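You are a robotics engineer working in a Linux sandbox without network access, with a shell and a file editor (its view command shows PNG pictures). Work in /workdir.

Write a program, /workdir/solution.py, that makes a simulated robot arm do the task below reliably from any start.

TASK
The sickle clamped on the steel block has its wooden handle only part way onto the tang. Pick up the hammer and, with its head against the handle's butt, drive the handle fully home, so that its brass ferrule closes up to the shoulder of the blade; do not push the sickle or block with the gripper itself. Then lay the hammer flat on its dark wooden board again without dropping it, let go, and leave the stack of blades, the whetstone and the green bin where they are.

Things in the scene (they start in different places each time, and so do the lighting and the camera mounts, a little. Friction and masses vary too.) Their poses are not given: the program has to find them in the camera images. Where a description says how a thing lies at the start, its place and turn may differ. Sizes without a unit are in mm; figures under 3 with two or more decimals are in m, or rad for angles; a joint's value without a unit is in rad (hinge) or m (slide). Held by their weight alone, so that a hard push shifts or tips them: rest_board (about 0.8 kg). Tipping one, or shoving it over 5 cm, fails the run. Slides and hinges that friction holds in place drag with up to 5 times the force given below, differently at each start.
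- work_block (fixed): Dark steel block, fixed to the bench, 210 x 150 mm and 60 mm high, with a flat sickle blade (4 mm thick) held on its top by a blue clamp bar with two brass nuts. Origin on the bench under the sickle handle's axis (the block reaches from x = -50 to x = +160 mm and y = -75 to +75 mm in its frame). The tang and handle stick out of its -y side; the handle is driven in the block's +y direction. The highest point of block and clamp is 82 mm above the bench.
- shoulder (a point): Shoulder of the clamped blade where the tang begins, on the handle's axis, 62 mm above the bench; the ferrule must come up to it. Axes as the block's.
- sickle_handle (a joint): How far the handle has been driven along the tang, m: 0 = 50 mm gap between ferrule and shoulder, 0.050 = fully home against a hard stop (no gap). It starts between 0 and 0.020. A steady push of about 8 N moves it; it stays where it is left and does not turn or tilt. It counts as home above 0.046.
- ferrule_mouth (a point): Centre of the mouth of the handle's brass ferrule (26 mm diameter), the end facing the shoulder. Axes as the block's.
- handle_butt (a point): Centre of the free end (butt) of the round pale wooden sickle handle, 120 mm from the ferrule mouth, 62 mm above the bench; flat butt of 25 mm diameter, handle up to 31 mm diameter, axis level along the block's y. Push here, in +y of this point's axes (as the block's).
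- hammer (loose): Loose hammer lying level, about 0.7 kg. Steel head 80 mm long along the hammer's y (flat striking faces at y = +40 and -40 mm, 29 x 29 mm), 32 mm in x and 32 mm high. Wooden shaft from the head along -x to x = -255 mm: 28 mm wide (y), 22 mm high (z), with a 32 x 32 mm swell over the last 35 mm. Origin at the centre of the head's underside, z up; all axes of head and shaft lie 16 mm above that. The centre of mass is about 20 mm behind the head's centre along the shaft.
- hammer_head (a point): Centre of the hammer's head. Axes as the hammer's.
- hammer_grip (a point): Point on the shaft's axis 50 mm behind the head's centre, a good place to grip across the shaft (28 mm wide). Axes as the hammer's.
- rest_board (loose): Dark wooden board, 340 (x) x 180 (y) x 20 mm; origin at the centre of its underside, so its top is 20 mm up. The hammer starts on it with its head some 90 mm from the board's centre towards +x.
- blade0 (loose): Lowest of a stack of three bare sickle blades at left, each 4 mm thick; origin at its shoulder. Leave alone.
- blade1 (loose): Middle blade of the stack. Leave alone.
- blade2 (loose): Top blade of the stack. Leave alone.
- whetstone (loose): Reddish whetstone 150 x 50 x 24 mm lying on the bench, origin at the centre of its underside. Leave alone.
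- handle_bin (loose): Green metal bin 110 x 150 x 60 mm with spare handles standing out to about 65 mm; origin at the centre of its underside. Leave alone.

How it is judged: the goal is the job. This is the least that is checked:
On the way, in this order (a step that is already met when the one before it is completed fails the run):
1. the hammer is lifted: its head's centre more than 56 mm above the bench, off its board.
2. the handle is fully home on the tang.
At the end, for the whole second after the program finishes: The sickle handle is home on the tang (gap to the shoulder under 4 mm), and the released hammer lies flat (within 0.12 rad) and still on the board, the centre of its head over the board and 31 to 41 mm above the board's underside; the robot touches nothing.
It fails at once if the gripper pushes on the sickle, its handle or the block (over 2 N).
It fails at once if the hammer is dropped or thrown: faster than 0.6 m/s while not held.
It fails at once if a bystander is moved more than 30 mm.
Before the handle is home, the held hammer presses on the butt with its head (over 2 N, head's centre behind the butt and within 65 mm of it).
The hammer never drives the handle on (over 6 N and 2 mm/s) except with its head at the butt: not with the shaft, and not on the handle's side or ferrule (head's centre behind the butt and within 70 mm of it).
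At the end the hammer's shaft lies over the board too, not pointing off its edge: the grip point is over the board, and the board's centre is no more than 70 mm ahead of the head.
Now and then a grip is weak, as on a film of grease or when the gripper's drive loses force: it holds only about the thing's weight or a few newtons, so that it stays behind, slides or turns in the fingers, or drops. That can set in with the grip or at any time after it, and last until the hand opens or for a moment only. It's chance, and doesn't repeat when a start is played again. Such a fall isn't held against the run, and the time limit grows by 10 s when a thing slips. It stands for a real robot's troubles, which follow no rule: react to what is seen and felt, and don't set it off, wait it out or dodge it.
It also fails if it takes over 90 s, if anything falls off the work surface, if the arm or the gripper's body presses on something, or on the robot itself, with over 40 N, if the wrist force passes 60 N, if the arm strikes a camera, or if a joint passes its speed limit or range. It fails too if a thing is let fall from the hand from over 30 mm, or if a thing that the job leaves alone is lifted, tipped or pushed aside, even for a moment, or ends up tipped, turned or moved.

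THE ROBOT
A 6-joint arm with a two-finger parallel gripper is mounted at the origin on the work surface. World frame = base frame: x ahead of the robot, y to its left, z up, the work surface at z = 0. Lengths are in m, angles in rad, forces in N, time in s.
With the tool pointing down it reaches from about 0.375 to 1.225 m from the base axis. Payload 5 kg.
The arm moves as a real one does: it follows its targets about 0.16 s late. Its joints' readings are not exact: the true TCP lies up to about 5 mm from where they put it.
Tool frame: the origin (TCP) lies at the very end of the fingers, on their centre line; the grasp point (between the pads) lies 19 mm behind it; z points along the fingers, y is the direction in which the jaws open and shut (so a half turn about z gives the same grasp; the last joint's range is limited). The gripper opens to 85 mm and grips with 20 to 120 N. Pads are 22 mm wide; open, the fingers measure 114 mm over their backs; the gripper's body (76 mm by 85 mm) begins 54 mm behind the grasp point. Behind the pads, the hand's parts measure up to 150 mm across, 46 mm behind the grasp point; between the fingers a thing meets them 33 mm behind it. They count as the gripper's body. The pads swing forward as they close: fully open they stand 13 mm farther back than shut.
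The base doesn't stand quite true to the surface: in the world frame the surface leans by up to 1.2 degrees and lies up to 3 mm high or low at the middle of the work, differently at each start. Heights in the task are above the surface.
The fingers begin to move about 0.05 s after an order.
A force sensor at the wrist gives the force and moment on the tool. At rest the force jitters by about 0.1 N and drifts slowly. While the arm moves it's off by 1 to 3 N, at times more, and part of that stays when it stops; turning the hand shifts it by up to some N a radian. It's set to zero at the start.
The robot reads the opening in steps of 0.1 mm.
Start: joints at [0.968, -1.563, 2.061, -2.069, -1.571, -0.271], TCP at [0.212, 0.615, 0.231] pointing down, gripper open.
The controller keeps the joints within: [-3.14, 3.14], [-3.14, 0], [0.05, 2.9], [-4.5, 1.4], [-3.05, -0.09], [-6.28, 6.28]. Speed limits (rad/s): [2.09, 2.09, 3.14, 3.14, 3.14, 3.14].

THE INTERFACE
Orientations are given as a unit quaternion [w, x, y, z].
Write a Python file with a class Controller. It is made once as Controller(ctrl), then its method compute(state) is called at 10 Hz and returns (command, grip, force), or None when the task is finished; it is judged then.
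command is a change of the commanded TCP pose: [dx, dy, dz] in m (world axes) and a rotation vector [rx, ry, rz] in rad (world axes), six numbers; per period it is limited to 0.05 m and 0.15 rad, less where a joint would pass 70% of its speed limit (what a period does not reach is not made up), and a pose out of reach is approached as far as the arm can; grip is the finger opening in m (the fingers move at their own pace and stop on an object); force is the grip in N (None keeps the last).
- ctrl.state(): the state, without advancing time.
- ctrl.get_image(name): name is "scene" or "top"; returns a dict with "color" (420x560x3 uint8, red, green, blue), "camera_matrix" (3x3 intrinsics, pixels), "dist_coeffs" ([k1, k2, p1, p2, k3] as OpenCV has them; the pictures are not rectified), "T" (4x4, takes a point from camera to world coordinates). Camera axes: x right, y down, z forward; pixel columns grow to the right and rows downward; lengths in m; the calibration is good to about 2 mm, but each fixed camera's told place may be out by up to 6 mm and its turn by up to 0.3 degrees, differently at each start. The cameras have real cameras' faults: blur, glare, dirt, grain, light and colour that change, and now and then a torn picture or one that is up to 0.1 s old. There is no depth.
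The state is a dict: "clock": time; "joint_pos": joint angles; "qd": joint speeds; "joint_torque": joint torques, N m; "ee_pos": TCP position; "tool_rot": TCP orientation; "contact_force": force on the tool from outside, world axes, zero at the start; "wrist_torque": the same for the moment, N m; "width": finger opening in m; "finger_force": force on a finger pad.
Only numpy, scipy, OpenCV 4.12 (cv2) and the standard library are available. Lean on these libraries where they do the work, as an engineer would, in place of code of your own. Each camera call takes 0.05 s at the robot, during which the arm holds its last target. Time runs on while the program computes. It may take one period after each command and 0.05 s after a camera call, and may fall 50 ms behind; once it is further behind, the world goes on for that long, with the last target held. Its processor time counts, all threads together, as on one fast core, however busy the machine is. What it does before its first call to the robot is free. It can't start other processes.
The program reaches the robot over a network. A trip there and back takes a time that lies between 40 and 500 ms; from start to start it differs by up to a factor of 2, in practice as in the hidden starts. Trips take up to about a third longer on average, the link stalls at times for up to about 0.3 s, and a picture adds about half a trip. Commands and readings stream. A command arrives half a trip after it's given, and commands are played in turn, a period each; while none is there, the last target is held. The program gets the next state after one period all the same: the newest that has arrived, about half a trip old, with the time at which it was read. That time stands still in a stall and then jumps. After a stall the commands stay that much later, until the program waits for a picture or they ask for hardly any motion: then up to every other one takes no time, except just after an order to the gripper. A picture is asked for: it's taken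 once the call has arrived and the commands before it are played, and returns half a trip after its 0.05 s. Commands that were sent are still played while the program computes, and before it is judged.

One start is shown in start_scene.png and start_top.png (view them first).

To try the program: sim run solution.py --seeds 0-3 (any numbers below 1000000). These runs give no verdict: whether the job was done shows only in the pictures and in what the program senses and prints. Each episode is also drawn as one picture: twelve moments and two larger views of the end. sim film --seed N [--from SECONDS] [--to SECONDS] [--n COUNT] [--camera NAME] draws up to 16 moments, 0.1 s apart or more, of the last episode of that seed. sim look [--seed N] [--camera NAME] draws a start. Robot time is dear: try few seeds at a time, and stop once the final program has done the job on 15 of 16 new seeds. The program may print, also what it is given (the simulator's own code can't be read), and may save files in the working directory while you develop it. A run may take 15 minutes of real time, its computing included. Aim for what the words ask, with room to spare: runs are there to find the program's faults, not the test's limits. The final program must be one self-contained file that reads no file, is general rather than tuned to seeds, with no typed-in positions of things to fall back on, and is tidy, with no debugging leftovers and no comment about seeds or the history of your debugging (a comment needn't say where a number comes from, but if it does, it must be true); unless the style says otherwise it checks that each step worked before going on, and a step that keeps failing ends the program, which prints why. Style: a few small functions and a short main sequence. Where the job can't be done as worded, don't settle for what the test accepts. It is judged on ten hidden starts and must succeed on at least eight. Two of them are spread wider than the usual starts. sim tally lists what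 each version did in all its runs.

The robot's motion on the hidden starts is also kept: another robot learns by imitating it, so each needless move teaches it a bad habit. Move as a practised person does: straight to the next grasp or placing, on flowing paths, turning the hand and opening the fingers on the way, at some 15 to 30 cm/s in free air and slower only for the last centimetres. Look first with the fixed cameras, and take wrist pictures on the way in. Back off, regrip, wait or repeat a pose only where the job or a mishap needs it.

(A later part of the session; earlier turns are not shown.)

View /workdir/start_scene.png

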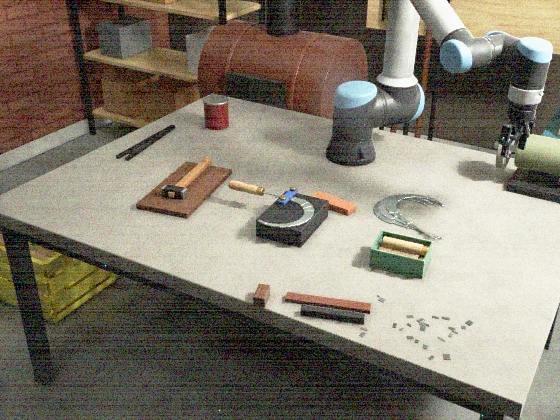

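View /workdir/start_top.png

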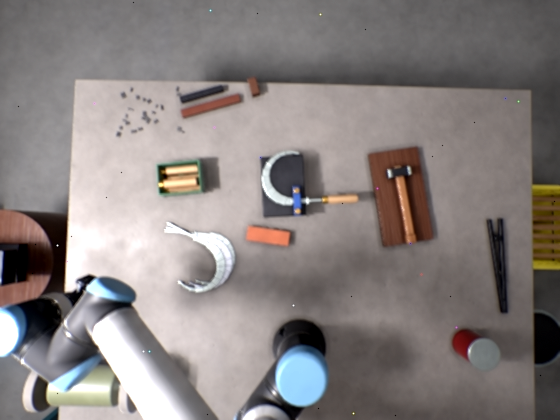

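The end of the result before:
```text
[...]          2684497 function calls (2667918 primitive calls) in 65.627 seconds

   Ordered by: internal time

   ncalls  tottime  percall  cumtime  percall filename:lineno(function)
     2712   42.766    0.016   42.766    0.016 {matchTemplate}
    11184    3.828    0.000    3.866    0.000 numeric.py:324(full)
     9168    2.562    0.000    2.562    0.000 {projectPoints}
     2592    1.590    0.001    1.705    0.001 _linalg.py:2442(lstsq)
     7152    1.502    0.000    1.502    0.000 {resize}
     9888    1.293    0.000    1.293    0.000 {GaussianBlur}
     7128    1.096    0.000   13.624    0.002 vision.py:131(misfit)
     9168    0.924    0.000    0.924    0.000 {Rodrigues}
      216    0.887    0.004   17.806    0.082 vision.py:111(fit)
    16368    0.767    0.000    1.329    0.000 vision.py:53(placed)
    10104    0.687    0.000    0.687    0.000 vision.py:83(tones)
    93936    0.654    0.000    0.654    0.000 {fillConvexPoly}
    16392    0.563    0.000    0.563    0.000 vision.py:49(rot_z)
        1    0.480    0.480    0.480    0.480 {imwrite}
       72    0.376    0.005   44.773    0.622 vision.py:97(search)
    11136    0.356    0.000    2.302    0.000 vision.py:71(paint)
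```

```bash
cd /workdir; cat dev/vision.py > dev/exp1.py; cat >> dev/exp1.py <<'E'

import pickle
from scipy.interpolate import BSpline
S=(.002,.002,.015)
def mv(p,d): return p+(d[0],d[1],0,d[2])
def wrap(a,p=2*np.pi): return (a+p/2)%p-p/2
def look(top):
    Y=np.radians(np.arange(0,360,8))
    v=plan_view(top,.04,(.5,-.1),.6)
    b,sb=search(*v,BOARD,'bench',Y[:23])
    k,sk=search(*v,sickle(.04),'bench',Y)
    v,pl=plan_view(top,.045,b,.26)
    ins=(np.abs((pl-b[:2])@rot_z(b[3])[:2,:2])<(.165,.085)).all(2)
    v[~ins]=np.median(v[ins],axis=0)
    h,sh=search(v,pl,HAMMER,'board',Y);h[2]=.02
    h=mv(h,fit(top,lambda e:placed(HAMMER,mv(h,e)),S,placed(BOARD,b))[0])
    b=mv(b,fit(top,lambda e:placed(BOARD,mv(b,e))+placed(HAMMER,h),S)[0])
    e=fit(top,lambda e:placed(sickle(.04+e[3]),mv(k,e)),S+(.002,))[0]
    return b,h,mv(k,e),.04+e[3]
class Controller:
    def __init__(s,c):
        s.c=c;s.g=s.main();s.log=[];s.grip=.085;s.tag='';s.pics=[]
    def compute(s,st):
        s.st=st
        if not s.log:
            R=Rotation.from_quat(st['tool_rot'],scalar_first=True).as_matrix()
            s.p=np.r_[st['ee_pos'],np.arctan2(R[1,0],R[0,0])]
        s.log.append((s.tag,s.p.copy(),st))
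        n=next(s.g,None)
        if n is None:
            pickle.dump((s.log,s.pics,s.seen),open('/workdir/dev/log_%d.pkl'%int(s.seen[1][0]*1e4),'wb'));print('log',int(s.seen[1][0]*1e4));return None
        d=n-s.p;s.p=n.copy()
        return np.r_[d[:3],0,0,d[3]],s.grip,120
    def go(s,*pts,v=.25):
        c=np.array([s.p,*pts]);k=min(2,len(pts))
        P=BSpline(np.r_[[0]*k,np.linspace(0,1,len(c)-k+1),[1]*k],c,k)(np.linspace(0,1,200))
        L=np.r_[0,np.cumsum(np.linalg.norm(np.diff(P,axis=0)*(1,1,1,.2),axis=1))]
        x=u=0
        while x<L[-1]:
            u=min(v,u+.05,max(.01,np.sqrt(.6*(L[-1]-x))));x+=u*.1
            yield np.array([np.interp(x,L,q) for q in P.T])
    def wait(s,n):
        for _ in range(n): yield s.p
    def main(s):
        s.pics+=[s.c.get_image('top'),s.c.get_image('scene')]
        b,h,k,gap=s.seen=look(s.pics[0]);print(b,h,k,gap)
        G=.045
        g=np.r_[h[:3]+rot_z(h[3])@(-G,0,.012),s.p[3]+wrap(h[3]-s.p[3],np.pi)]
        s.tag='go';s.grip=.06
        yield from s.go(np.r_[.6,.25,.23,(s.p[3]+g[3])/2],g+(0,0,.13,0),g)
        yield from s.wait(6)
        s.tag='touch';f0=s.st['contact_force']
        while s.st['contact_force'][2]-f0[2]<3: yield s.p-(0,0,.0004,0)
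        zt=s.st['ee_pos'][2];print('touch',zt)
        yield from s.wait(6)
        g[2]=zt+.008
        yield from s.go(g)
        s.tag='close';s.grip=0
        yield from s.wait(15)
        s.tag='lift'
        turn=wrap(k[3]-h[3],np.pi);u=rot_z(k[3])[:,1]
        head=k[:3]+u*(SHOULDER_Y-gap-.12-.04)
        p=np.r_[head+rot_z(h[3]+turn)@(-G,0,0),g[3]+turn];p[2]=g[2]+.026
        u4=np.r_[u,0]
        yield from s.go(g+(0,0,.06,0),p-.06*u4+(0,0,.02,0),p-.015*u4)
        yield from s.wait(6)
        s.tag='push';f0=s.st['contact_force'];hist=[]
        while True:
            d=(s.p-p)@u4;f=-(s.st['contact_force']-f0)@u
            if d<gap-.012: hist.append(f)
            if f>45 or d>gap+.02 or (d>gap-.012 and f>max(hist)+10): break
            yield s.p+u4*(.0012 if d<gap-.012 else .0004)
        s.tag='hold'
        yield from s.wait(6)
        s.tag='back'
        yield from s.go(s.p-.03*u4)
        s.pics+=[s.c.get_image('top'),s.c.get_image('scene')]
        yield from s.go(g+(0,0,.05,0),g+(0,0,.006,0))
        yield from s.wait(6)
        s.tag='down';f0=s.st['contact_force']
        while s.st['contact_force'][2]-f0[2]<5: yield s.p-(0,0,.0005,0)
        yield from s.wait(5)
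        s.tag='open';s.grip=.06
        yield from s.wait(10)
        yield from s.go(s.p+(0,0,.08,0))
        s.seen+=(p,u)
E
cat > dev/show.py <<'E'
import pickle,sys,numpy as np
np.set_printoptions(precision=1,suppress=True,linewidth=200,floatmode='fixed')
log,pics,seen=pickle.load(open(sys.argv[1],'rb'))
p,u=seen[-2:]
for i,(tag,c,st) in enumerate(log):
    if tag in sys.argv[2:]:
        print(i,tag,'%.2f'%st['clock'],'cz %.1f z %.1f'%(c[2]*1e3,st['ee_pos'][2]*1e3),'cd %.1f d %.1f'%((c[:3]-p[:3])@u*1e3,(st['ee_pos']-p[:3])@u*1e3),'fu %.1f'%(-st['contact_force']@u),st['contact_force'],np.array2string(st['wrist_torque'],precision=2),'w %.1f ff %.0f'%(st['width']*1e3,st['finger_force']))
E
sim run dev/exp1.py --seeds 104; python3 dev/show.py dev/log_*.pkl touch close lift push hold back down open
```

```text
seed 104: ran (34.14 s, 0.74 s of it while the program computed)
  peaks (forces smoothed over 0.04 s; joint_speed as a share of its limit): {'wrist_N': 52.35, 'joint_speed': 0.21}
  printed:
    [ 0.42392678 -0.42212027  0.          0.07019228] [ 0.5579909  -0.41560889  0.02        0.10370878] [0.57039825 0.1068524  0.         0.05466873] 0.041164881728589536
    touch 0.009160991935687961
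    log 5579
seed 104 drawn, picture: /workdir/pics/film_27_104.png
1 run
61 touch 7.62 cz 31.6 z 32.1 cd -237.0 d -237.0 fu 0.0 [-0.5 -0.0 -0.4] [ 0.01 -0.01 -0.01] w 60.0 ff 0
62 touch 7.72 cz 31.2 z 32.0 cd -237.0 d -237.0 fu 0.2 [ 0.0 -0.2 -0.0] [-0.02 -0.00  0.01] w 60.0 ff 0
63 touch 7.83 cz 30.8 z 32.0 cd -237.0 d -237.0 fu 0.1 [-0.3 -0.1 -0.1] [-0.01 -0.01 -0.00] w 60.0 ff 0
64 touch 7.92 cz 30.4 z 31.9 cd -237.0 d -237.1 fu 0.2 [ 0.0 -0.2  0.1] [-0.01 -0.01  0.00] w 60.0 ff 0
65 touch 8.03 cz 30.0 z 31.7 cd -237.0 d -237.0 fu 0.2 [-0.1 -0.2 -0.2] [-0.00 -0.01  0.01] w 60.0 ff 0
66 touch 8.12 cz 29.6 z 31.3 cd -237.0 d -237.0 fu -0.1 [-0.3  0.1  0.1] [-0.02  0.00  0.00] w 60.0 ff 0
67 touch 8.22 cz 29.2 z 30.9 cd -237.0 d -237.0 fu 0.2 [-0.1 -0.2  0.2] [-0.01  0.01  0.02] w 60.0 ff 0
68 touch 8.32 cz 28.8 z 30.5 cd -237.0 d -237.0 fu -0.1 [-0.2  0.1  0.1] [-0.00  0.00 -0.00] w 60.0 ff 0
69 touch 8.43 cz 28.4 z 30.1 cd -237.0 d -237.0 fu 0.2 [-0.3 -0.2 -0.1] [0.00 0.01 0.00] w 60.0 ff 0
70 touch 8.53 cz 28.0 z 29.7 cd -237.0 d -237.0 fu 0.4 [-0.3 -0.4  0.1] [-0.02 -0.01 -0.01] w 60.0 ff 0
71 touch 8.62 cz 27.6 z 29.3 cd -237.0 d -237.0 fu 0.1 [-0.0 -0.1 -0.1] [-0.01 -0.02 -0.00] w 60.0 ff 0
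72 touch 8.72 cz 27.2 z 28.9 cd -237.0 d -237.0 fu -0.1 [-0.3  0.0  0.0] [-0.01  0.01  0.01] w 60.0 ff 0
73 touch 8.82 cz 26.8 z 28.5 cd -237.0 d -237.0 fu 0.0 [-0.1 -0.0  0.2] [-0.02  0.00  0.01] w 60.0 ff 0
74 touch 8.93 cz 26.4 z 28.1 cd -237.0 d -237.0 fu 0.1 [-0.0 -0.1  0.1] [-0.01 -0.01  0.00] w 60.0 ff 0
75 touch 9.03 cz 26.0 z 27.7 cd -237.0 d -237.0 fu -0.1 [-0.3  0.1 -0.1] [-0.02  0.01  0.01] w 60.0 ff 0
76 touch 9.12 cz 25.6 z 27.3 cd -237.0 d -237.0 fu 0.4 [-0.1 -0.4  0.3] [-0.03 -0.01 -0.00] w 60.0 ff 0
77 touch 9.22 cz 25.2 z 26.9 cd -237.0 d -237.0 fu 0.4 [-0.1 -0.4  0.3] [-0.02  0.00  0.00] w 60.0 ff 0
78 touch 9.32 cz 24.8 z 26.6 cd -237.0 d -237.0 fu 0.2 [-0.1 -0.2  0.4] [-0.01  0.01 -0.00] w 60.0 ff 0
79 touch 9.43 cz 24.4 z 26.1 cd -237.0 d -237.0 fu 0.2 [-0.1 -0.2  0.2] [-0.00 -0.01 -0.02] w 60.0 ff 0
80 touch 9.53 cz 24.0 z 25.7 cd -237.0 d -237.0 fu 0.3 [-0.3 -0.4  0.4] [ 0.01 -0.00 -0.01] w 60.0 ff 0
81 touch 9.62 cz 23.6 z 25.3 cd -237.0 d -237.0 fu 0.2 [-0.7 -0.2  0.1] [-0.03  0.02 -0.00] w 60.0 ff 0
82 touch 9.72 cz 23.2 z 24.9 cd -237.0 d -237.0 fu 0.5 [-0.2 -0.5  0.4] [-0.01  0.00  0.00] w 60.0 ff 0
83 touch 9.82 cz 22.8 z 24.5 cd -237.0 d -237.0 fu 0.4 [ 0.0 -0.4  0.1] [-0.02 -0.01 -0.01] w 60.0 ff 0
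84 touch 9.93 cz 22.4 z 24.1 cd -237.0 d -237.0 fu 0.6 [-0.2 -0.7  0.4] [-0.01 -0.01  0.00] w 60.0 ff 0
85 touch 10.03 cz 22.0 z 23.7 cd -237.0 d -237.0 fu 0.4 [-0.3 -0.4  0.0] [-0.00 -0.01  0.01] w 60.0 ff 0
86 touch 10.12 cz 21.6 z 23.3 cd -237.0 d -237.0 fu 0.5 [-0.3 -0.5  0.4] [-0.02 -0.01  0.00] w 60.0 ff 0
87 touch 10.22 cz 21.2 z 22.9 cd -237.0 d -237.0 fu 0.3 [-0.1 -0.3  0.2] [-0.01 -0.00  0.01] w 60.0 ff 0
88 touch 10.32 cz 20.8 z 22.5 cd -237.0 d -237.0 fu 0.0 [-0.3 -0.0  0.4] [-0.00 -0.02 -0.00] w 60.0 ff 0
89 touch 10.43 cz 20.4 z 22.1 cd -237.0 d -237.0 fu 0.2 [ 0.3 -0.2  0.3] [-0.02  0.00  0.01] w 60.0 ff 0
90 touch 10.53 cz 20.0 z 21.7 cd -237.0 d -237.0 fu 0.3 [ 0.1 -0.3  0.3] [-0.01  0.00  0.01] w 60.0 ff 0
91 touch 10.62 cz 19.6 z 21.3 cd -237.0 d -237.0 fu 0.4 [ 0.3 -0.3  0.2] [-0.01 -0.00 -0.01] w 60.0 ff 0
92 touch 10.72 cz 19.2 z 21.0 cd -237.0 d -237.0 fu 0.1 [-0.2 -0.1  0.4] [-0.01 -0.01 -0.00] w 60.0 ff 0
93 touch 10.82 cz 18.8 z 20.5 cd -237.0 d -237.0 fu -0.1 [-0.1  0.1  0.2] [-0.01  0.00 -0.00] w 60.0 ff 0
94 touch 10.93 cz 18.4 z 20.1 cd -237.0 d -237.0 fu 0.4 [ 0.1 -0.4  0.3] [-0.01 -0.00  0.01] w 60.0 ff 0
95 touch 11.03 cz 18.0 z 19.7 cd -237.0 d -237.0 fu -0.2 [0.0 0.2 0.3] [-0.02 -0.01 -0.01] w 60.0 ff 0
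96 touch 11.12 cz 17.6 z 19.3 cd -237.0 d -237.0 fu 0.1 [-0.0 -0.1  0.0] [ 0.00  0.01 -0.02] w 60.0 ff 0
97 touch 11.22 cz 17.2 z 18.9 cd -237.0 d -237.0 fu -0.1 [-0.0  0.1 -0.2] [-0.01  0.00 -0.00] w 60.0 ff 0
98 touch 11.32 cz 16.8 z 18.5 cd -237.0 d -237.0 fu 0.2 [-0.3 -0.2 -0.2] [-0.00  0.00  0.00] w 60.0 ff 0
99 touch 11.43 cz 16.4 z 18.1 cd -237.0 d -237.0 fu 0.0 [-0.2 -0.0 -0.1] [-0.02 -0.01  0.00] w 60.0 ff 0
100 touch 11.53 cz 16.0 z 17.7 cd -237.0 d -237.0 fu -0.3 [-0.2  0.3 -0.1] [-0.01 -0.01 -0.01] w 60.0 ff 0
101 touch 11.62 cz 15.6 z 17.3 cd -237.0 d -237.0 fu -0.3 [-0.4  0.3  0.0] [-0.02  0.00 -0.01] w 60.0 ff 0
102 touch 11.72 cz 15.2 z 16.9 cd -237.0 d -237.0 fu -0.3 [-0.4  0.3  0.1] [-0.01  0.00 -0.00] w 60.0 ff 0
103 touch 11.82 cz 14.8 z 16.5 cd -237.0 d -237.0 fu -0.6 [-0.5  0.5 -0.1] [-0.01 -0.00 -0.00] w 60.0 ff 0
104 touch 11.93 cz 14.4 z 16.1 cd -237.0 d -237.0 fu -0.4 [-0.3  0.3  0.2] [ 0.01 -0.01 -0.03] w 60.0 ff 0
105 touch 12.03 cz 14.0 z 15.7 cd -237.0 d -237.0 fu -0.2 [-1.0  0.1  0.1] [-0.01  0.00 -0.02] w 60.0 ff 0
106 touch 12.12 cz 13.6 z 15.3 cd -237.0 d -237.0 fu -0.1 [-0.2  0.1  0.1] [-0.02 -0.00  0.00] w 60.0 ff 0
107 touch 12.22 cz 13.2 z 14.9 cd -237.0 d -237.0 fu -0.3 [-0.2  0.3 -0.0] [-0.00 -0.00 -0.00] w 60.0 ff 0
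108 touch 12.32 cz 12.8 z 14.5 cd -237.0 d -237.0 fu 0.2 [-0.1 -0.2 -0.1] [-0.01 -0.00  0.01] w 60.0 ff 0
109 touch 12.43 cz 12.4 z 14.1 cd -237.0 d -237.0 fu 0.1 [-0.2 -0.1  0.3] [-0.01 -0.01 -0.00] w 60.0 ff 0
110 touch 12.53 cz 12.0 z 13.7 cd -237.0 d -237.0 fu 0.0 [-0.2 -0.0  0.2] [-0.02 -0.00  0.00] w 60.0 ff 0
111 touch 12.62 cz 11.6 z 13.3 cd -237.0 d -237.0 fu -0.1 [-0.2  0.1  0.1] [-0.01  0.01 -0.01] w 60.0 ff 0
112 touch 12.72 cz 11.2 z 12.9 cd -237.0 d -237.0 fu -0.4 [-0.2  0.4  0.2] [-0.01 -0.01  0.00] w 60.0 ff 0
113 touch 12.82 cz 10.8 z 12.5 cd -237.0 d -237.0 fu -0.4 [-0.1  0.4  0.2] [-0.02  0.01 -0.00] w 60.0 ff 0
114 touch 12.93 cz 10.4 z 12.1 cd -237.0 d -237.0 fu -0.1 [-0.0  0.1  0.3] [-0.01 -0.00  0.02] w 60.0 ff 0
115 touch 13.03 cz 10.0 z 11.7 cd -237.0 d -237.0 fu -0.0 [-0.1  0.0  0.2] [-0.01 -0.01  0.00] w 60.0 ff 0
116 touch 13.12 cz 9.6 z 11.3 cd -237.0 d -237.0 fu -0.1 [0.1 0.1 0.0] [-0.02 -0.01 -0.01] w 60.0 ff 0
117 touch 13.22 cz 9.2 z 10.9 cd -237.0 d -237.0 fu -0.1 [0.2 0.1 0.1] [-0.01 -0.01  0.01] w 60.0 ff 0
118 touch 13.32 cz 8.8 z 10.5 cd -237.0 d -237.0 fu 0.0 [ 0.1 -0.0 -0.1] [-0.01 -0.01 -0.00] w 60.0 ff 0
119 touch 13.43 cz 8.4 z 10.1 cd -237.0 d -237.0 fu 0.0 [-0.4 -0.0  0.0] [-0.02  0.00  0.00] w 60.0 ff 0
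120 touch 13.53 cz 8.0 z 9.7 cd -237.0 d -237.0 fu 0.2 [-0.2 -0.2 -0.0] [-0.02 -0.03 -0.01] w 60.0 ff 0
121 touch 13.62 cz 7.6 z 9.3 cd -237.0 d -237.0 fu -0.3 [-0.4  0.2  1.6] [0.11 0.07 0.01] w 60.0 ff 1
122 touch 13.72 cz 7.2 z 9.2 cd -237.0 d -237.1 fu -4.9 [-5.2  4.7 14.9] [1.87 1.48 0.14] w 60.0 ff 7
123 touch 13.82 cz 7.2 z 9.0 cd -237.0 d -237.2 fu -9.0 [-9.0  8.5 25.7] [3.25 2.63 0.25] w 60.0 ff 13
124 touch 13.93 cz 7.2 z 8.9 cd -237.0 d -237.3 fu -12.9 [-12.6  12.2  36.4] [4.65 3.76 0.36] w 60.0 ff 18
125 touch 14.03 cz 7.2 z 8.8 cd -237.0 d -237.3 fu -13.4 [-12.9  12.7  43.5] [4.99 3.90 0.36] w 60.0 ff 22
126 touch 14.12 cz 7.2 z 8.8 cd -237.0 d -237.6 fu -14.4 [-13.8  13.6  46.6] [5.41 4.15 0.39] w 60.0 ff 23
127 touch 14.22 cz 7.2 z 8.8 cd -237.0 d -237.7 fu -14.8 [-14.1  14.0  48.3] [5.54 4.24 0.39] w 60.0 ff 24
128 touch 14.32 cz 7.2 z 8.8 cd -237.0 d -237.7 fu -15.1 [-14.6  14.3  48.3] [5.59 4.26 0.40] w 60.0 ff 24
129 touch 14.43 cz 12.2 z 8.8 cd -237.0 d -237.7 fu -14.8 [-14.3  14.0  48.7] [5.58 4.26 0.39] w 60.0 ff 24
130 touch 14.53 cz 17.2 z 8.8 cd -237.0 d -237.7 fu -14.9 [-14.5  14.1  48.5] [5.59 4.28 0.39] w 60.0 ff 24
131 close 14.62 cz 17.2 z 8.8 cd -237.0 d -237.7 fu -15.0 [-14.3  14.2  48.7] [5.59 4.27 0.39] w 60.0 ff 24
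132 close 14.72 cz 17.2 z 9.3 cd -237.0 d -237.5 fu -1.0 [-1.4  0.9  5.4] [0.41 0.25 0.01] w 60.0 ff 3
133 close 14.82 cz 17.2 z 11.6 cd -237.0 d -237.0 fu -0.2 [-0.5  0.1 -0.3] [-0.02  0.02 -0.00] w 60.0 ff 0
134 close 14.93 cz 17.2 z 14.9 cd -237.0 d -237.1 fu 0.4 [ 0.1 -0.4  0.0] [-0.10 -0.03 -0.01] w 50.6 ff 0
135 close 15.02 cz 17.2 z 16.6 cd -237.0 d -237.4 fu 2.2 [-0.3 -2.2  2.7] [-0.71 -0.05 -0.04] w 36.9 ff 1
136 close 15.12 cz 17.2 z 17.6 cd -237.0 d -237.8 fu 1.7 [ 0.7 -1.7  3.5] [-0.21 -0.16  0.05] w 25.9 ff 117
137 close 15.22 cz 17.2 z 17.6 cd -237.0 d -237.6 fu 2.2 [ 1.1 -2.1  3.6] [-0.50 -0.33  0.01] w 25.9 ff 116
138 close 15.32 cz 17.2 z 17.6 cd -237.0 d -237.5 fu 2.1 [ 1.1 -2.0  3.5] [-0.48 -0.32  0.02] w 25.9 ff 117
139 close 15.43 cz 17.2 z 17.6 cd -237.0 d -237.5 fu 2.1 [ 1.2 -2.0  3.2] [-0.52 -0.36 -0.01] w 25.9 ff 117
140 close 15.53 cz 17.2 z 17.6 cd -237.0 d -237.5 fu 2.3 [ 1.3 -2.2  3.2] [-0.52 -0.36  0.01] w 25.9 ff 116
141 close 15.62 cz 17.2 z 17.6 cd -237.0 d -237.5 fu 2.4 [ 1.4 -2.3  3.2] [-0.51 -0.36 -0.01] w 25.9 ff 117
142 close 15.72 cz 17.2 z 17.6 cd -237.0 d -237.5 fu 2.0 [ 1.1 -2.0  3.1] [-0.53 -0.37 -0.00] w 25.9 ff 117
143 close 15.82 cz 17.2 z 17.6 cd -237.0 d -237.5 fu 2.0 [ 1.4 -2.0  3.3] [-0.52 -0.36 -0.01] w 25.9 ff 117
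144 close 15.93 cz 17.2 z 17.6 cd -237.0 d -237.5 fu 2.2 [ 1.3 -2.1  3.2] [-0.52 -0.38 -0.00] w 25.9 ff 117
145 close 16.02 cz 17.2 z 17.6 cd -237.0 d -237.5 fu 2.3 [ 1.1 -2.2  3.2] [-0.50 -0.37  0.00] w 25.9 ff 117
146 lift 16.12 cz 22.2 z 17.6 cd -236.9 d -237.5 fu 2.2 [ 1.3 -2.1  3.3] [-0.53 -0.37  0.00] w 25.9 ff 117
147 lift 16.23 cz 32.0 z 17.6 cd -235.5 d -237.5 fu 2.0 [ 1.4 -1.9  3.3] [-0.52 -0.36  0.01] w 25.9 ff 117
148 lift 16.32 cz 45.8 z 17.6 cd -229.9 d -237.5 fu 2.2 [ 1.1 -2.1  3.1] [-0.52 -0.36 -0.00] w 25.9 ff 117
149 lift 16.43 cz 59.7 z 18.0 cd -216.1 d -236.9 fu -0.4 [-0.5  0.3 -7.1] [0.03 0.17 0.01] w 25.9 ff 117
150 lift 16.52 cz 68.4 z 21.8 cd -193.4 d -236.1 fu 0.4 [-0.7 -0.4 -7.4] [-0.03  0.16  0.00] w 25.9 ff 117
151 lift 16.62 cz 70.9 z 30.2 cd -169.3 d -234.4 fu 1.1 [-0.1 -1.1 -7.0] [-0.11  0.16  0.01] w 25.9 ff 117
152 lift 16.73 cz 69.9 z 42.0 cd -145.0 d -228.9 fu -0.1 [ 0.3  0.1 -6.6] [-0.21  0.18 -0.02] w 25.9 ff 117
153 lift 16.82 cz 67.5 z 54.3 cd -120.7 d -217.0 fu 0.8 [ 0.0 -0.8 -5.7] [-0.30  0.16 -0.02] w 25.9 ff 117
154 lift 16.93 cz 64.4 z 63.4 cd -96.4 d -198.2 fu 1.1 [ 0.5 -1.1 -4.6] [-0.17  0.14  0.01] w 25.9 ff 117
155 lift 17.02 cz 60.6 z 67.9 cd -74.5 d -175.9 fu 0.2 [ 0.4 -0.2 -5.5] [-0.06  0.13 -0.00] w 25.9 ff 117
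156 lift 17.12 cz 56.5 z 68.6 cd -55.7 d -152.2 fu 0.1 [-0.5 -0.2 -5.7] [-0.01  0.14 -0.01] w 25.9 ff 117
157 lift 17.22 cz 52.4 z 67.4 cd -40.3 d -130.1 fu -0.9 [-0.6  0.9 -5.5] [-0.01  0.13 -0.01] w 25.9 ff 117
158 lift 17.32 cz 48.4 z 64.5 cd -28.3 d -104.3 fu -0.5 [ 0.6  0.5 -6.5] [0.03 0.09 0.01] w 25.9 ff 117
159 lift 17.43 cz 45.1 z 61.1 cd -19.6 d -82.1 fu -0.7 [ 0.3  0.7 -7.0] [ 0.09  0.11 -0.01] w 25.9 ff 117
160 lift 17.52 cz 43.2 z 57.2 cd -15.0 d -62.7 fu -0.7 [ 0.7  0.7 -7.0] [ 0.09  0.11 -0.00] w 25.9 ff 117
161 lift 17.62 cz 43.2 z 53.2 cd -15.0 d -46.3 fu -0.5 [-0.2  0.5 -7.4] [ 0.12  0.11 -0.00] w 25.9 ff 117
162 lift 17.73 cz 43.2 z 49.4 cd -15.0 d -33.2 fu -1.1 [-0.7  1.1 -7.2] [0.12 0.13 0.01] w 25.9 ff 117
163 lift 17.82 cz 43.2 z 46.3 cd -15.0 d -24.3 fu -0.9 [-0.9  0.9 -6.8] [ 0.13  0.15 -0.00] w 25.9 ff 117
164 lift 17.93 cz 43.2 z 43.9 cd -15.0 d -17.9 fu -0.5 [-0.1  0.5 -6.9] [0.15 0.14 0.00] w 25.9 ff 117
165 lift 18.02 cz 43.2 z 43.1 cd -15.0 d -15.7 fu 0.0 [ 0.0 -0.0 -6.3] [0.04 0.15 0.01] w 25.9 ff 117
166 lift 18.12 cz 43.2 z 42.9 cd -15.0 d -15.0 fu 0.1 [-0.2 -0.1 -6.4] [ 0.02  0.14 -0.01] w 25.9 ff 117
167 push 18.23 cz 43.2 z 42.8 cd -13.8 d -14.8 fu 0.1 [-0.3 -0.1 -6.4] [ 0.00  0.14 -0.00] w 25.9 ff 117
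168 push 18.32 cz 43.2 z 42.7 cd -12.6 d -14.7 fu -0.0 [-0.1  0.0 -6.6] [0.01 0.13 0.00] w 25.9 ff 117
169 push 18.43 cz 43.2 z 42.7 cd -11.4 d -14.7 fu -0.0 [-0.1  0.0 -6.5] [ 0.01  0.13 -0.01] w 25.9 ff 117
170 push 18.52 cz 43.2 z 42.7 cd -10.2 d -14.4 fu 0.5 [-0.3 -0.5 -6.7] [-0.01  0.12  0.00] w 25.9 ff 117
171 push 18.62 cz 43.2 z 42.7 cd -9.0 d -13.7 fu 0.3 [-0.1 -0.3 -6.5] [-0.01  0.13 -0.00] w 25.9 ff 117
172 push 18.72 cz 43.2 z 42.7 cd -7.8 d -12.7 fu 0.1 [ 0.2 -0.1 -6.4] [0.00 0.15 0.01] w 25.9 ff 117
173 push 18.82 cz 43.2 z 42.7 cd -6.6 d -11.4 fu -0.2 [-0.5  0.2 -6.3] [ 0.00  0.13 -0.01] w 25.9 ff 117
174 push 18.93 cz 43.2 z 42.7 cd -5.4 d -10.2 fu 0.1 [-0.2 -0.1 -6.7] [0.01 0.15 0.00] w 25.9 ff 117
175 push 19.02 cz 43.2 z 42.7 cd -4.2 d -9.0 fu 0.2 [-0.2 -0.2 -6.8] [0.01 0.14 0.01] w 25.9 ff 117
176 push 19.12 cz 43.2 z 42.7 cd -3.0 d -7.8 fu 0.0 [ 0.1 -0.0 -6.8] [ 0.00  0.14 -0.01] w 25.9 ff 117
177 push 19.23 cz 43.2 z 42.7 cd -1.8 d -6.6 fu 0.1 [-0.2 -0.1 -6.4] [0.01 0.15 0.00] w 25.9 ff 117
178 push 19.32 cz 43.2 z 42.9 cd -0.6 d -5.9 fu 10.5 [ -2.3 -10.6  -7.7] [-2.87  0.73 -0.32] w 25.9 ff 118
179 push 19.43 cz 43.2 z 43.1 cd 0.6 d -5.1 fu 12.6 [ -2.2 -12.8  -8.1] [-3.46  0.80 -0.42] w 25.9 ff 118
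180 push 19.52 cz 43.2 z 43.1 cd 1.8 d -4.0 fu 12.5 [ -2.5 -12.6  -8.0] [-3.46  0.79 -0.42] w 25.9 ff 118
181 push 19.62 cz 43.2 z 43.1 cd 3.0 d -2.8 fu 12.6 [ -2.0 -12.7  -7.9] [-3.44  0.80 -0.41] w 25.9 ff 118
182 push 19.73 cz 43.2 z 43.1 cd 4.2 d -1.6 fu 12.5 [ -1.9 -12.7  -7.7] [-3.46  0.81 -0.42] w 25.9 ff 118
183 push 19.82 cz 43.2 z 43.1 cd 5.4 d -0.4 fu 12.7 [ -2.3 -12.8  -7.4] [-3.45  0.81 -0.42] w 25.9 ff 118
184 push 19.93 cz 43.2 z 43.1 cd 6.6 d 0.8 fu 12.5 [ -2.9 -12.7  -7.4] [-3.43  0.82 -0.42] w 25.9 ff 118
185 push 20.02 cz 43.2 z 43.1 cd 7.8 d 2.0 fu 12.5 [ -2.7 -12.6  -7.4] [-3.43  0.82 -0.41] w 25.9 ff 118
186 push 20.12 cz 43.2 z 43.1 cd 9.0 d 3.2 fu 12.3 [ -2.4 -12.5  -7.6] [-3.41  0.83 -0.42] w 25.9 ff 118
187 push 20.23 cz 43.2 z 43.1 cd 10.2 d 4.4 fu 12.1 [ -2.3 -12.3  -7.3] [-3.42  0.86 -0.40] w 25.9 ff 118
188 push 20.32 cz 43.2 z 43.1 cd 11.4 d 5.6 fu 12.1 [ -2.4 -12.3  -7.0] [-3.42  0.84 -0.41] w 25.9 ff 118
189 push 20.43 cz 43.2 z 43.1 cd 12.6 d 6.8 fu 12.3 [ -2.4 -12.4  -6.9] [-3.41  0.86 -0.41] w 25.9 ff 118
190 push 20.52 cz 43.2 z 43.1 cd 13.8 d 8.0 fu 12.5 [ -2.7 -12.7  -6.4] [-3.40  0.84 -0.40] w 25.9 ff 118
191 push 20.62 cz 43.2 z 43.1 cd 15.0 d 9.2 fu 12.5 [ -2.9 -12.7  -6.7] [-3.41  0.87 -0.40] w 25.9 ff 118
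192 push 20.73 cz 43.2 z 43.1 cd 16.2 d 10.4 fu 12.4 [ -2.8 -12.6  -6.8] [-3.41  0.86 -0.40] w 25.9 ff 118
193 push 20.82 cz 43.2 z 43.1 cd 17.4 d 11.6 fu 12.0 [ -2.9 -12.2  -6.9] [-3.40  0.87 -0.40] w 25.9 ff 118
194 push 20.93 cz 43.2 z 43.1 cd 18.6 d 12.8 fu 12.2 [ -2.9 -12.4  -6.4] [-3.39  0.83 -0.40] w 25.9 ff 118
195 push 21.02 cz 43.2 z 43.1 cd 19.8 d 14.0 fu 12.6 [ -2.4 -12.7  -6.5] [-3.40  0.84 -0.41] w 25.9 ff 118
196 push 21.12 cz 43.2 z 43.1 cd 21.0 d 15.2 fu 12.8 [ -2.4 -12.9  -6.2] [-3.40  0.85 -0.40] w 25.9 ff 118
197 push 21.22 cz 43.2 z 43.1 cd 22.2 d 16.3 fu 12.3 [ -3.0 -12.5  -6.2] [-3.38  0.86 -0.40] w 25.9 ff 118
198 push 21.24 cz 43.2 z 43.1 cd 23.4 d 16.6 fu 12.4 [ -2.8 -12.5  -6.1] [-3.39  0.85 -0.39] w 25.9 ff 118
199 push 21.43 cz 43.2 z 43.1 cd 24.6 d 18.8 fu 12.1 [ -2.7 -12.3  -5.8] [-3.39  0.82 -0.41] w 25.9 ff 118
200 push 21.52 cz 43.2 z 43.1 cd 25.8 d 19.7 fu 11.9 [ -3.1 -12.1  -6.3] [-3.32  0.79 -0.40] w 25.9 ff 118
201 push 21.62 cz 43.2 z 43.1 cd 27.0 d 20.3 fu 12.4 [ -2.9 -12.6  -6.1] [-3.37  0.82 -0.40] w 25.9 ff 118
202 push 21.73 cz 43.2 z 43.1 cd 28.2 d 21.1 fu 12.8 [ -2.7 -12.9  -5.7] [-3.37  0.83 -0.40] w 25.9 ff 118
203 push 21.82 cz 43.2 z 43.1 cd 29.4 d 22.1 fu 12.7 [ -2.4 -12.9  -5.7] [-3.39  0.83 -0.39] w 25.9 ff 118
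204 push 21.92 cz 43.2 z 43.1 cd 29.8 d 23.3 fu 12.7 [ -2.6 -12.9  -5.6] [-3.37  0.85 -0.40] w 25.9 ff 118
205 push 22.02 cz 43.2 z 43.2 cd 30.2 d 24.5 fu 12.7 [ -2.6 -12.9  -5.6] [-3.39  0.80 -0.41] w 25.9 ff 118
206 push 22.12 cz 43.2 z 43.2 cd 30.6 d 25.7 fu 12.9 [ -2.9 -13.0  -5.7] [-3.38  0.79 -0.39] w 25.9 ff 118
207 push 22.23 cz 43.2 z 43.2 cd 31.0 d 26.9 fu 12.7 [ -2.6 -12.9  -5.5] [-3.38  0.83 -0.40] w 25.9 ff 118
208 push 22.32 cz 43.2 z 43.2 cd 31.4 d 28.0 fu 12.1 [ -2.7 -12.3  -5.3] [-3.34  0.79 -0.40] w 25.9 ff 118
209 push 22.42 cz 43.2 z 43.2 cd 31.8 d 28.7 fu 12.0 [ -2.9 -12.2  -4.9] [-3.31  0.79 -0.41] w 25.9 ff 118
210 push 22.52 cz 43.2 z 43.2 cd 32.2 d 29.3 fu 12.2 [ -2.7 -12.4  -5.2] [-3.30  0.80 -0.40] w 25.9 ff 118
211 push 22.62 cz 43.2 z 43.2 cd 32.6 d 29.7 fu 12.2 [ -2.7 -12.4  -5.2] [-3.31  0.74 -0.42] w 25.9 ff 118
212 push 22.73 cz 43.2 z 43.2 cd 33.0 d 30.1 fu 12.4 [ -2.7 -12.6  -5.1] [-3.31  0.75 -0.40] w 25.9 ff 118
213 push 22.82 cz 43.2 z 43.2 cd 33.4 d 30.5 fu 12.4 [ -2.7 -12.6  -5.1] [-3.31  0.75 -0.40] w 25.9 ff 118
214 push 22.93 cz 43.2 z 43.2 cd 33.8 d 30.9 fu 12.4 [ -3.0 -12.6  -5.3] [-3.32  0.76 -0.40] w 25.9 ff 118
215 push 23.02 cz 43.2 z 43.2 cd 34.2 d 31.3 fu 12.4 [ -2.5 -12.6  -5.3] [-3.31  0.76 -0.40] w 25.9 ff 118
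216 push 23.12 cz 43.2 z 43.2 cd 34.6 d 31.7 fu 12.0 [ -2.4 -12.2  -5.3] [-3.31  0.75 -0.40] w 25.9 ff 118
217 push 23.22 cz 43.2 z 43.2 cd 35.0 d 32.1 fu 12.4 [ -2.7 -12.6  -5.1] [-3.31  0.75 -0.39] w 25.9 ff 118
218 push 23.32 cz 43.2 z 43.2 cd 35.4 d 32.5 fu 12.3 [ -2.8 -12.4  -5.1] [-3.30  0.76 -0.41] w 25.9 ff 118
219 push 23.43 cz 43.2 z 43.2 cd 35.8 d 32.9 fu 12.1 [ -2.7 -12.3  -5.1] [-3.30  0.77 -0.40] w 25.9 ff 118
220 push 23.52 cz 43.2 z 43.2 cd 36.2 d 33.3 fu 12.1 [ -2.5 -12.2  -5.1] [-3.29  0.76 -0.40] w 25.9 ff 118
221 push 23.62 cz 43.2 z 43.2 cd 36.6 d 33.7 fu 12.0 [ -2.7 -12.2  -5.6] [-3.29  0.76 -0.39] w 25.9 ff 118
222 push 23.73 cz 43.2 z 43.2 cd 37.0 d 34.1 fu 12.5 [ -2.4 -12.6  -5.2] [-3.30  0.76 -0.39] w 25.9 ff 118
223 push 23.82 cz 43.2 z 43.2 cd 37.4 d 34.5 fu 12.6 [ -2.7 -12.8  -5.1] [-3.30  0.77 -0.40] w 25.9 ff 118
224 push 23.93 cz 43.2 z 43.2 cd 37.8 d 34.9 fu 12.3 [ -2.7 -12.5  -4.7] [-3.29  0.77 -0.40] w 25.9 ff 118
225 push 24.02 cz 43.2 z 43.2 cd 38.2 d 35.3 fu 12.4 [ -2.4 -12.6  -5.0] [-3.28  0.71 -0.41] w 25.9 ff 118
226 push 24.12 cz 43.2 z 43.2 cd 38.6 d 35.7 fu 12.6 [ -2.5 -12.8  -5.1] [-3.29  0.73 -0.40] w 25.9 ff 118
227 push 24.23 cz 43.2 z 43.2 cd 39.0 d 36.1 fu 12.5 [ -2.6 -12.7  -5.0] [-3.31  0.71 -0.39] w 25.9 ff 118
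228 push 24.32 cz 43.2 z 43.2 cd 39.4 d 36.5 fu 12.8 [ -2.5 -13.0  -4.8] [-3.30  0.72 -0.40] w 25.9 ff 118
229 push 24.43 cz 43.2 z 43.2 cd 39.8 d 36.9 fu 12.5 [ -2.2 -12.7  -4.9] [-3.37  0.73 -0.40] w 25.9 ff 118
230 push 24.52 cz 43.2 z 43.2 cd 40.2 d 37.1 fu 17.0 [ -3.5 -17.2  -5.1] [-4.61  1.10 -0.53] w 25.9 ff 119
231 push 24.62 cz 43.2 z 43.3 cd 40.6 d 37.3 fu 20.5 [ -4.5 -20.8  -5.6] [-5.58  1.41 -0.65] w 25.9 ff 119
232 push 24.73 cz 43.2 z 43.4 cd 41.0 d 37.4 fu 23.9 [ -5.6 -24.2  -6.1] [-6.51  1.57 -0.77] w 25.9 ff 120
233 hold 24.82 cz 43.2 z 43.4 cd 41.0 d 37.6 fu 27.1 [ -6.2 -27.5  -6.2] [-7.41  1.86 -0.86] w 25.9 ff 120
234 hold 24.93 cz 43.2 z 43.5 cd 41.0 d 37.8 fu 30.4 [ -6.7 -30.8  -6.5] [-8.35  1.97 -1.01] w 25.9 ff 121
235 hold 25.02 cz 43.2 z 43.6 cd 41.0 d 37.9 fu 33.6 [ -7.3 -34.1  -6.8] [-9.29  2.16 -1.13] w 25.9 ff 121
236 hold 25.12 cz 43.2 z 43.6 cd 41.0 d 38.1 fu 37.1 [ -8.2 -37.6  -7.4] [-10.21   2.38  -1.25] w 25.9 ff 122
237 hold 25.23 cz 43.2 z 43.7 cd 41.0 d 38.2 fu 39.5 [ -8.8 -40.0  -7.9] [-10.93   2.57  -1.34] w 25.9 ff 122
238 hold 25.32 cz 43.2 z 43.7 cd 41.0 d 38.3 fu 40.5 [ -9.2 -41.1  -7.8] [-11.21   2.67  -1.38] w 25.9 ff 122
239 back 25.43 cz 43.2 z 43.7 cd 36.0 d 38.3 fu 40.6 [ -9.1 -41.1  -7.9] [-11.30   2.70  -1.36] w 25.9 ff 122
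240 back 25.52 cz 43.2 z 43.7 cd 26.0 d 38.3 fu 40.6 [ -9.4 -41.2  -7.8] [-11.34   2.70  -1.38] w 25.9 ff 122
241 back 25.62 cz 43.2 z 43.7 cd 16.5 d 38.3 fu 40.7 [ -9.5 -41.3  -7.8] [-11.33   2.70  -1.37] w 25.9 ff 122
242 back 25.73 cz 43.2 z 43.7 cd 11.0 d 37.9 fu 31.1 [ -6.4 -31.5  -7.9] [-8.64  1.86 -1.10] w 25.9 ff 121
243 back 26.77 cz 43.6 z 42.7 cd 6.1 d 11.3 fu 0.1 [-0.0 -0.1 -6.4] [ 0.00  0.14 -0.01] w 25.9 ff 118
244 back 26.87 cz 44.5 z 42.7 cd -3.7 d 11.3 fu 0.2 [-0.2 -0.2 -6.4] [ 0.01  0.13 -0.01] w 25.9 ff 118
245 back 26.97 cz 45.8 z 42.7 cd -18.5 d 11.3 fu 0.2 [-0.2 -0.2 -6.5] [0.00 0.14 0.00] w 25.9 ff 118
246 back 27.07 cz 47.4 z 42.8 cd -38.1 d 10.4 fu -1.0 [ 0.0  1.0 -6.4] [0.10 0.13 0.00] w 25.9 ff 118
247 back 27.17 cz 49.1 z 43.2 cd -62.7 d 6.2 fu -1.3 [-0.2  1.3 -6.5] [ 0.14  0.13 -0.00] w 25.9 ff 118
248 back 27.27 cz 50.5 z 44.0 cd -87.3 d -2.3 fu -2.1 [-1.3  2.1 -6.0] [ 0.15  0.11 -0.00] w 25.9 ff 118
249 back 27.37 cz 51.4 z 45.1 cd -112.0 d -15.5 fu -1.0 [-0.1  1.0 -6.7] [0.16 0.12 0.01] w 25.9 ff 118
250 back 27.47 cz 51.6 z 46.6 cd -136.6 d -33.6 fu -1.6 [ 0.0  1.6 -5.4] [0.16 0.12 0.00] w 25.9 ff 118
251 back 27.57 cz 51.0 z 48.1 cd -161.2 d -55.6 fu -0.5 [-0.9  0.5 -5.9] [0.06 0.10 0.00] w 25.9 ff 118
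252 back 27.67 cz 49.3 z 49.5 cd -183.8 d -79.4 fu -1.0 [ 0.1  1.0 -5.7] [ 0.02  0.13 -0.01] w 25.9 ff 118
253 back 27.77 cz 46.4 z 50.5 cd -202.9 d -103.8 fu -1.0 [ 1.3  1.1 -7.1] [ 0.01  0.13 -0.00] w 25.9 ff 118
254 back 27.86 cz 42.1 z 50.8 cd -218.5 d -126.3 fu 0.9 [ 0.8 -0.8 -7.4] [-0.01  0.13  0.01] w 25.9 ff 118
255 back 27.96 cz 36.1 z 50.5 cd -229.9 d -150.5 fu -0.1 [ 0.5  0.1 -6.0] [-0.05  0.13  0.01] w 25.9 ff 118
256 back 28.07 cz 28.8 z 49.1 cd -235.9 d -175.2 fu 1.4 [ 0.1 -1.4 -6.3] [-0.10  0.13 -0.01] w 25.9 ff 118
257 back 28.17 cz 23.2 z 46.5 cd -237.0 d -195.0 fu 0.8 [-0.5 -0.8 -6.5] [-0.12  0.14 -0.00] w 25.9 ff 118
258 back 28.27 cz 23.2 z 42.5 cd -237.0 d -211.6 fu 1.2 [-0.2 -1.2 -5.9] [-0.13  0.16 -0.01] w 25.9 ff 118
259 back 28.37 cz 23.2 z 37.1 cd -237.0 d -223.9 fu 0.7 [ 0.5 -0.7 -5.6] [-0.16  0.14 -0.01] w 25.9 ff 118
260 back 28.47 cz 23.2 z 30.8 cd -237.0 d -231.5 fu 0.4 [-0.2 -0.4 -6.4] [-0.19  0.16 -0.01] w 25.9 ff 118
261 back 28.57 cz 23.2 z 25.7 cd -237.0 d -234.7 fu 0.4 [-0.3 -0.4 -7.7] [-0.09  0.16 -0.01] w 25.9 ff 118
262 back 28.67 cz 23.2 z 23.7 cd -237.0 d -235.9 fu 0.4 [-0.5 -0.4 -6.5] [-0.04  0.14 -0.00] w 25.9 ff 118
263 back 28.77 cz 23.2 z 23.0 cd -237.0 d -236.4 fu 0.2 [-0.1 -0.2 -6.8] [-0.03  0.15 -0.00] w 25.9 ff 118
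264 down 28.87 cz 22.7 z 22.8 cd -237.0 d -236.5 fu 0.1 [-0.2 -0.1 -6.2] [-0.02  0.12  0.00] w 25.9 ff 118
265 down 28.96 cz 22.2 z 22.7 cd -237.0 d -236.6 fu 0.4 [-0.4 -0.4 -6.4] [-0.01  0.15  0.00] w 25.9 ff 118
266 down 29.07 cz 21.7 z 22.7 cd -237.0 d -236.6 fu 0.2 [-0.3 -0.2 -6.3] [0.01 0.15 0.00] w 25.9 ff 118
267 down 29.17 cz 21.2 z 22.6 cd -237.0 d -236.6 fu -0.0 [ 0.0  0.0 -6.5] [-0.01  0.13 -0.01] w 25.9 ff 118
268 down 29.27 cz 20.7 z 22.3 cd -237.0 d -236.6 fu -0.1 [-0.2  0.0 -6.3] [-0.00  0.15  0.00] w 25.9 ff 118
269 down 29.37 cz 20.2 z 21.8 cd -237.0 d -236.6 fu -0.1 [-0.1  0.1 -6.6] [-0.01  0.14  0.00] w 25.9 ff 118
270 down 29.47 cz 19.7 z 21.3 cd -237.0 d -236.6 fu -0.3 [ 0.1  0.3 -6.2] [-0.01  0.14 -0.00] w 25.9 ff 118
271 down 29.57 cz 19.2 z 20.8 cd -237.0 d -236.6 fu -0.0 [-0.5 -0.0 -6.0] [-0.01  0.13 -0.01] w 25.9 ff 118
272 down 29.67 cz 18.7 z 20.4 cd -237.0 d -236.6 fu 0.2 [-0.1 -0.2 -6.4] [-0.02  0.14  0.01] w 25.9 ff 118
273 down 29.77 cz 18.2 z 19.8 cd -237.0 d -236.6 fu 0.2 [-0.0 -0.2 -6.5] [-0.01  0.14 -0.01] w 25.9 ff 118
274 down 29.87 cz 17.7 z 19.4 cd -237.0 d -236.6 fu 0.4 [-0.1 -0.4 -6.4] [-0.01  0.14  0.00] w 25.9 ff 118
275 down 29.97 cz 17.2 z 18.9 cd -237.0 d -236.6 fu 0.3 [-0.4 -0.3 -6.4] [-0.02  0.15  0.01] w 25.9 ff 118
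276 down 30.07 cz 16.7 z 18.4 cd -237.0 d -236.6 fu 0.2 [-0.4 -0.2 -6.2] [-0.02  0.14 -0.01] w 25.9 ff 118
277 down 30.17 cz 16.2 z 17.9 cd -237.0 d -236.6 fu -0.2 [-0.6  0.2 -5.0] [ 0.02  0.14 -0.00] w 25.9 ff 118
278 down 30.27 cz 15.7 z 17.6 cd -237.0 d -236.8 fu -1.4 [-1.8  1.3  3.5] [0.39 0.40 0.02] w 25.9 ff 119
279 down 30.37 cz 15.7 z 17.6 cd -237.0 d -237.2 fu -3.5 [-2.9  3.3 12.0] [0.95 0.82 0.01] w 25.9 ff 120
280 down 30.47 cz 15.7 z 17.5 cd -237.0 d -237.5 fu -4.7 [-3.9  4.5 19.7] [1.38 1.18 0.02] w 25.9 ff 121
281 down 30.56 cz 15.7 z 17.4 cd -237.0 d -237.8 fu -5.7 [-5.0  5.4 27.0] [ 1.77  1.53 -0.00] w 25.9 ff 122
282 down 30.67 cz 15.7 z 17.3 cd -237.0 d -238.1 fu -6.5 [-5.8  6.1 32.5] [ 2.02  1.76 -0.01] w 25.9 ff 123
283 down 30.77 cz 15.7 z 17.3 cd -237.0 d -238.2 fu -6.0 [-6.0  5.7 33.5] [ 2.09  1.80 -0.01] w 25.9 ff 123
284 open 30.87 cz 15.7 z 17.3 cd -237.0 d -238.3 fu -6.2 [-6.1  5.8 33.7] [2.09 1.82 0.00] w 25.9 ff 123
285 open 30.97 cz 15.7 z 17.3 cd -237.0 d -238.3 fu -6.5 [-6.3  6.2 34.3] [ 2.17  1.90 -0.01] w 25.9 ff 123
286 open 31.06 cz 15.7 z 17.3 cd -237.0 d -238.3 fu -6.4 [-6.2  6.1 34.2] [ 2.16  1.90 -0.00] w 25.9 ff 123
287 open 31.16 cz 15.7 z 16.3 cd -237.0 d -237.5 fu -0.1 [-0.6  0.1 -0.4] [0.03 0.03 0.00] w 34.2 ff 0
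288 open 31.27 cz 15.7 z 15.7 cd -237.0 d -237.1 fu 0.3 [-0.2 -0.3  0.1] [-0.01 -0.01 -0.01] w 50.3 ff 0
289 open 31.36 cz 15.7 z 15.7 cd -237.0 d -237.1 fu 0.5 [-0.3 -0.5 -0.1] [-0.02 -0.01 -0.00] w 59.9 ff 0
290 open 31.47 cz 15.7 z 15.7 cd -237.0 d -237.0 fu 0.2 [-0.3 -0.2 -0.2] [-0.02 -0.01  0.00] w 60.0 ff 0
291 open 31.56 cz 15.7 z 15.7 cd -237.0 d -237.0 fu 0.4 [-0.1 -0.4  0.0] [-0.02 -0.01 -0.00] w 60.0 ff 0
292 open 31.67 cz 15.7 z 15.7 cd -237.0 d -237.0 fu 0.5 [-0.2 -0.5 -0.1] [-0.02  0.00 -0.00] w 60.0 ff 0
293 open 31.77 cz 15.7 z 15.7 cd -237.0 d -237.0 fu 0.5 [-0.3 -0.5  0.1] [-0.02  0.00 -0.01] w 60.0 ff 0
294 open 31.87 cz 20.7 z 15.7 cd -237.0 d -237.0 fu 0.4 [-0.2 -0.4 -0.2] [-0.02  0.00  0.00] w 60.0 ff 0
295 open 31.97 cz 30.7 z 15.7 cd -237.0 d -237.0 fu 0.4 [-0.3 -0.4 -0.1] [ 0.01 -0.02  0.02] w 60.0 ff 0
296 open 32.07 cz 45.7 z 15.7 cd -237.0 d -237.0 fu 0.5 [-0.3 -0.5  0.0] [-0.02  0.00  0.00] w 60.0 ff 0
297 open 32.17 cz 63.0 z 16.6 cd -237.0 d -237.0 fu 0.3 [-0.4 -0.3 -0.5] [-0.02 -0.01  0.00] w 60.0 ff 0
298 open 32.27 cz 77.0 z 20.8 cd -237.0 d -236.9 fu 1.3 [-0.8 -1.3 -0.6] [-0.00 -0.01 -0.01] w 60.0 ff 0
299 open 32.37 cz 87.6 z 29.4 cd -237.0 d -236.9 fu 0.3 [-0.7 -0.4 -0.5] [-0.01  0.01 -0.02] w 60.0 ff 0
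300 open 32.46 cz 94.5 z 41.1 cd -237.0 d -237.0 fu -0.4 [ 0.1  0.4 -1.4] [-0.01 -0.02 -0.01] w 60.0 ff 0
301 open 32.57 cz 95.7 z 57.5 cd -237.0 d -237.2 fu 0.1 [-0.5 -0.2 -0.3] [-0.00  0.00  0.00] w 60.0 ff 0
```

View /workdir/pics/film_27_104.png

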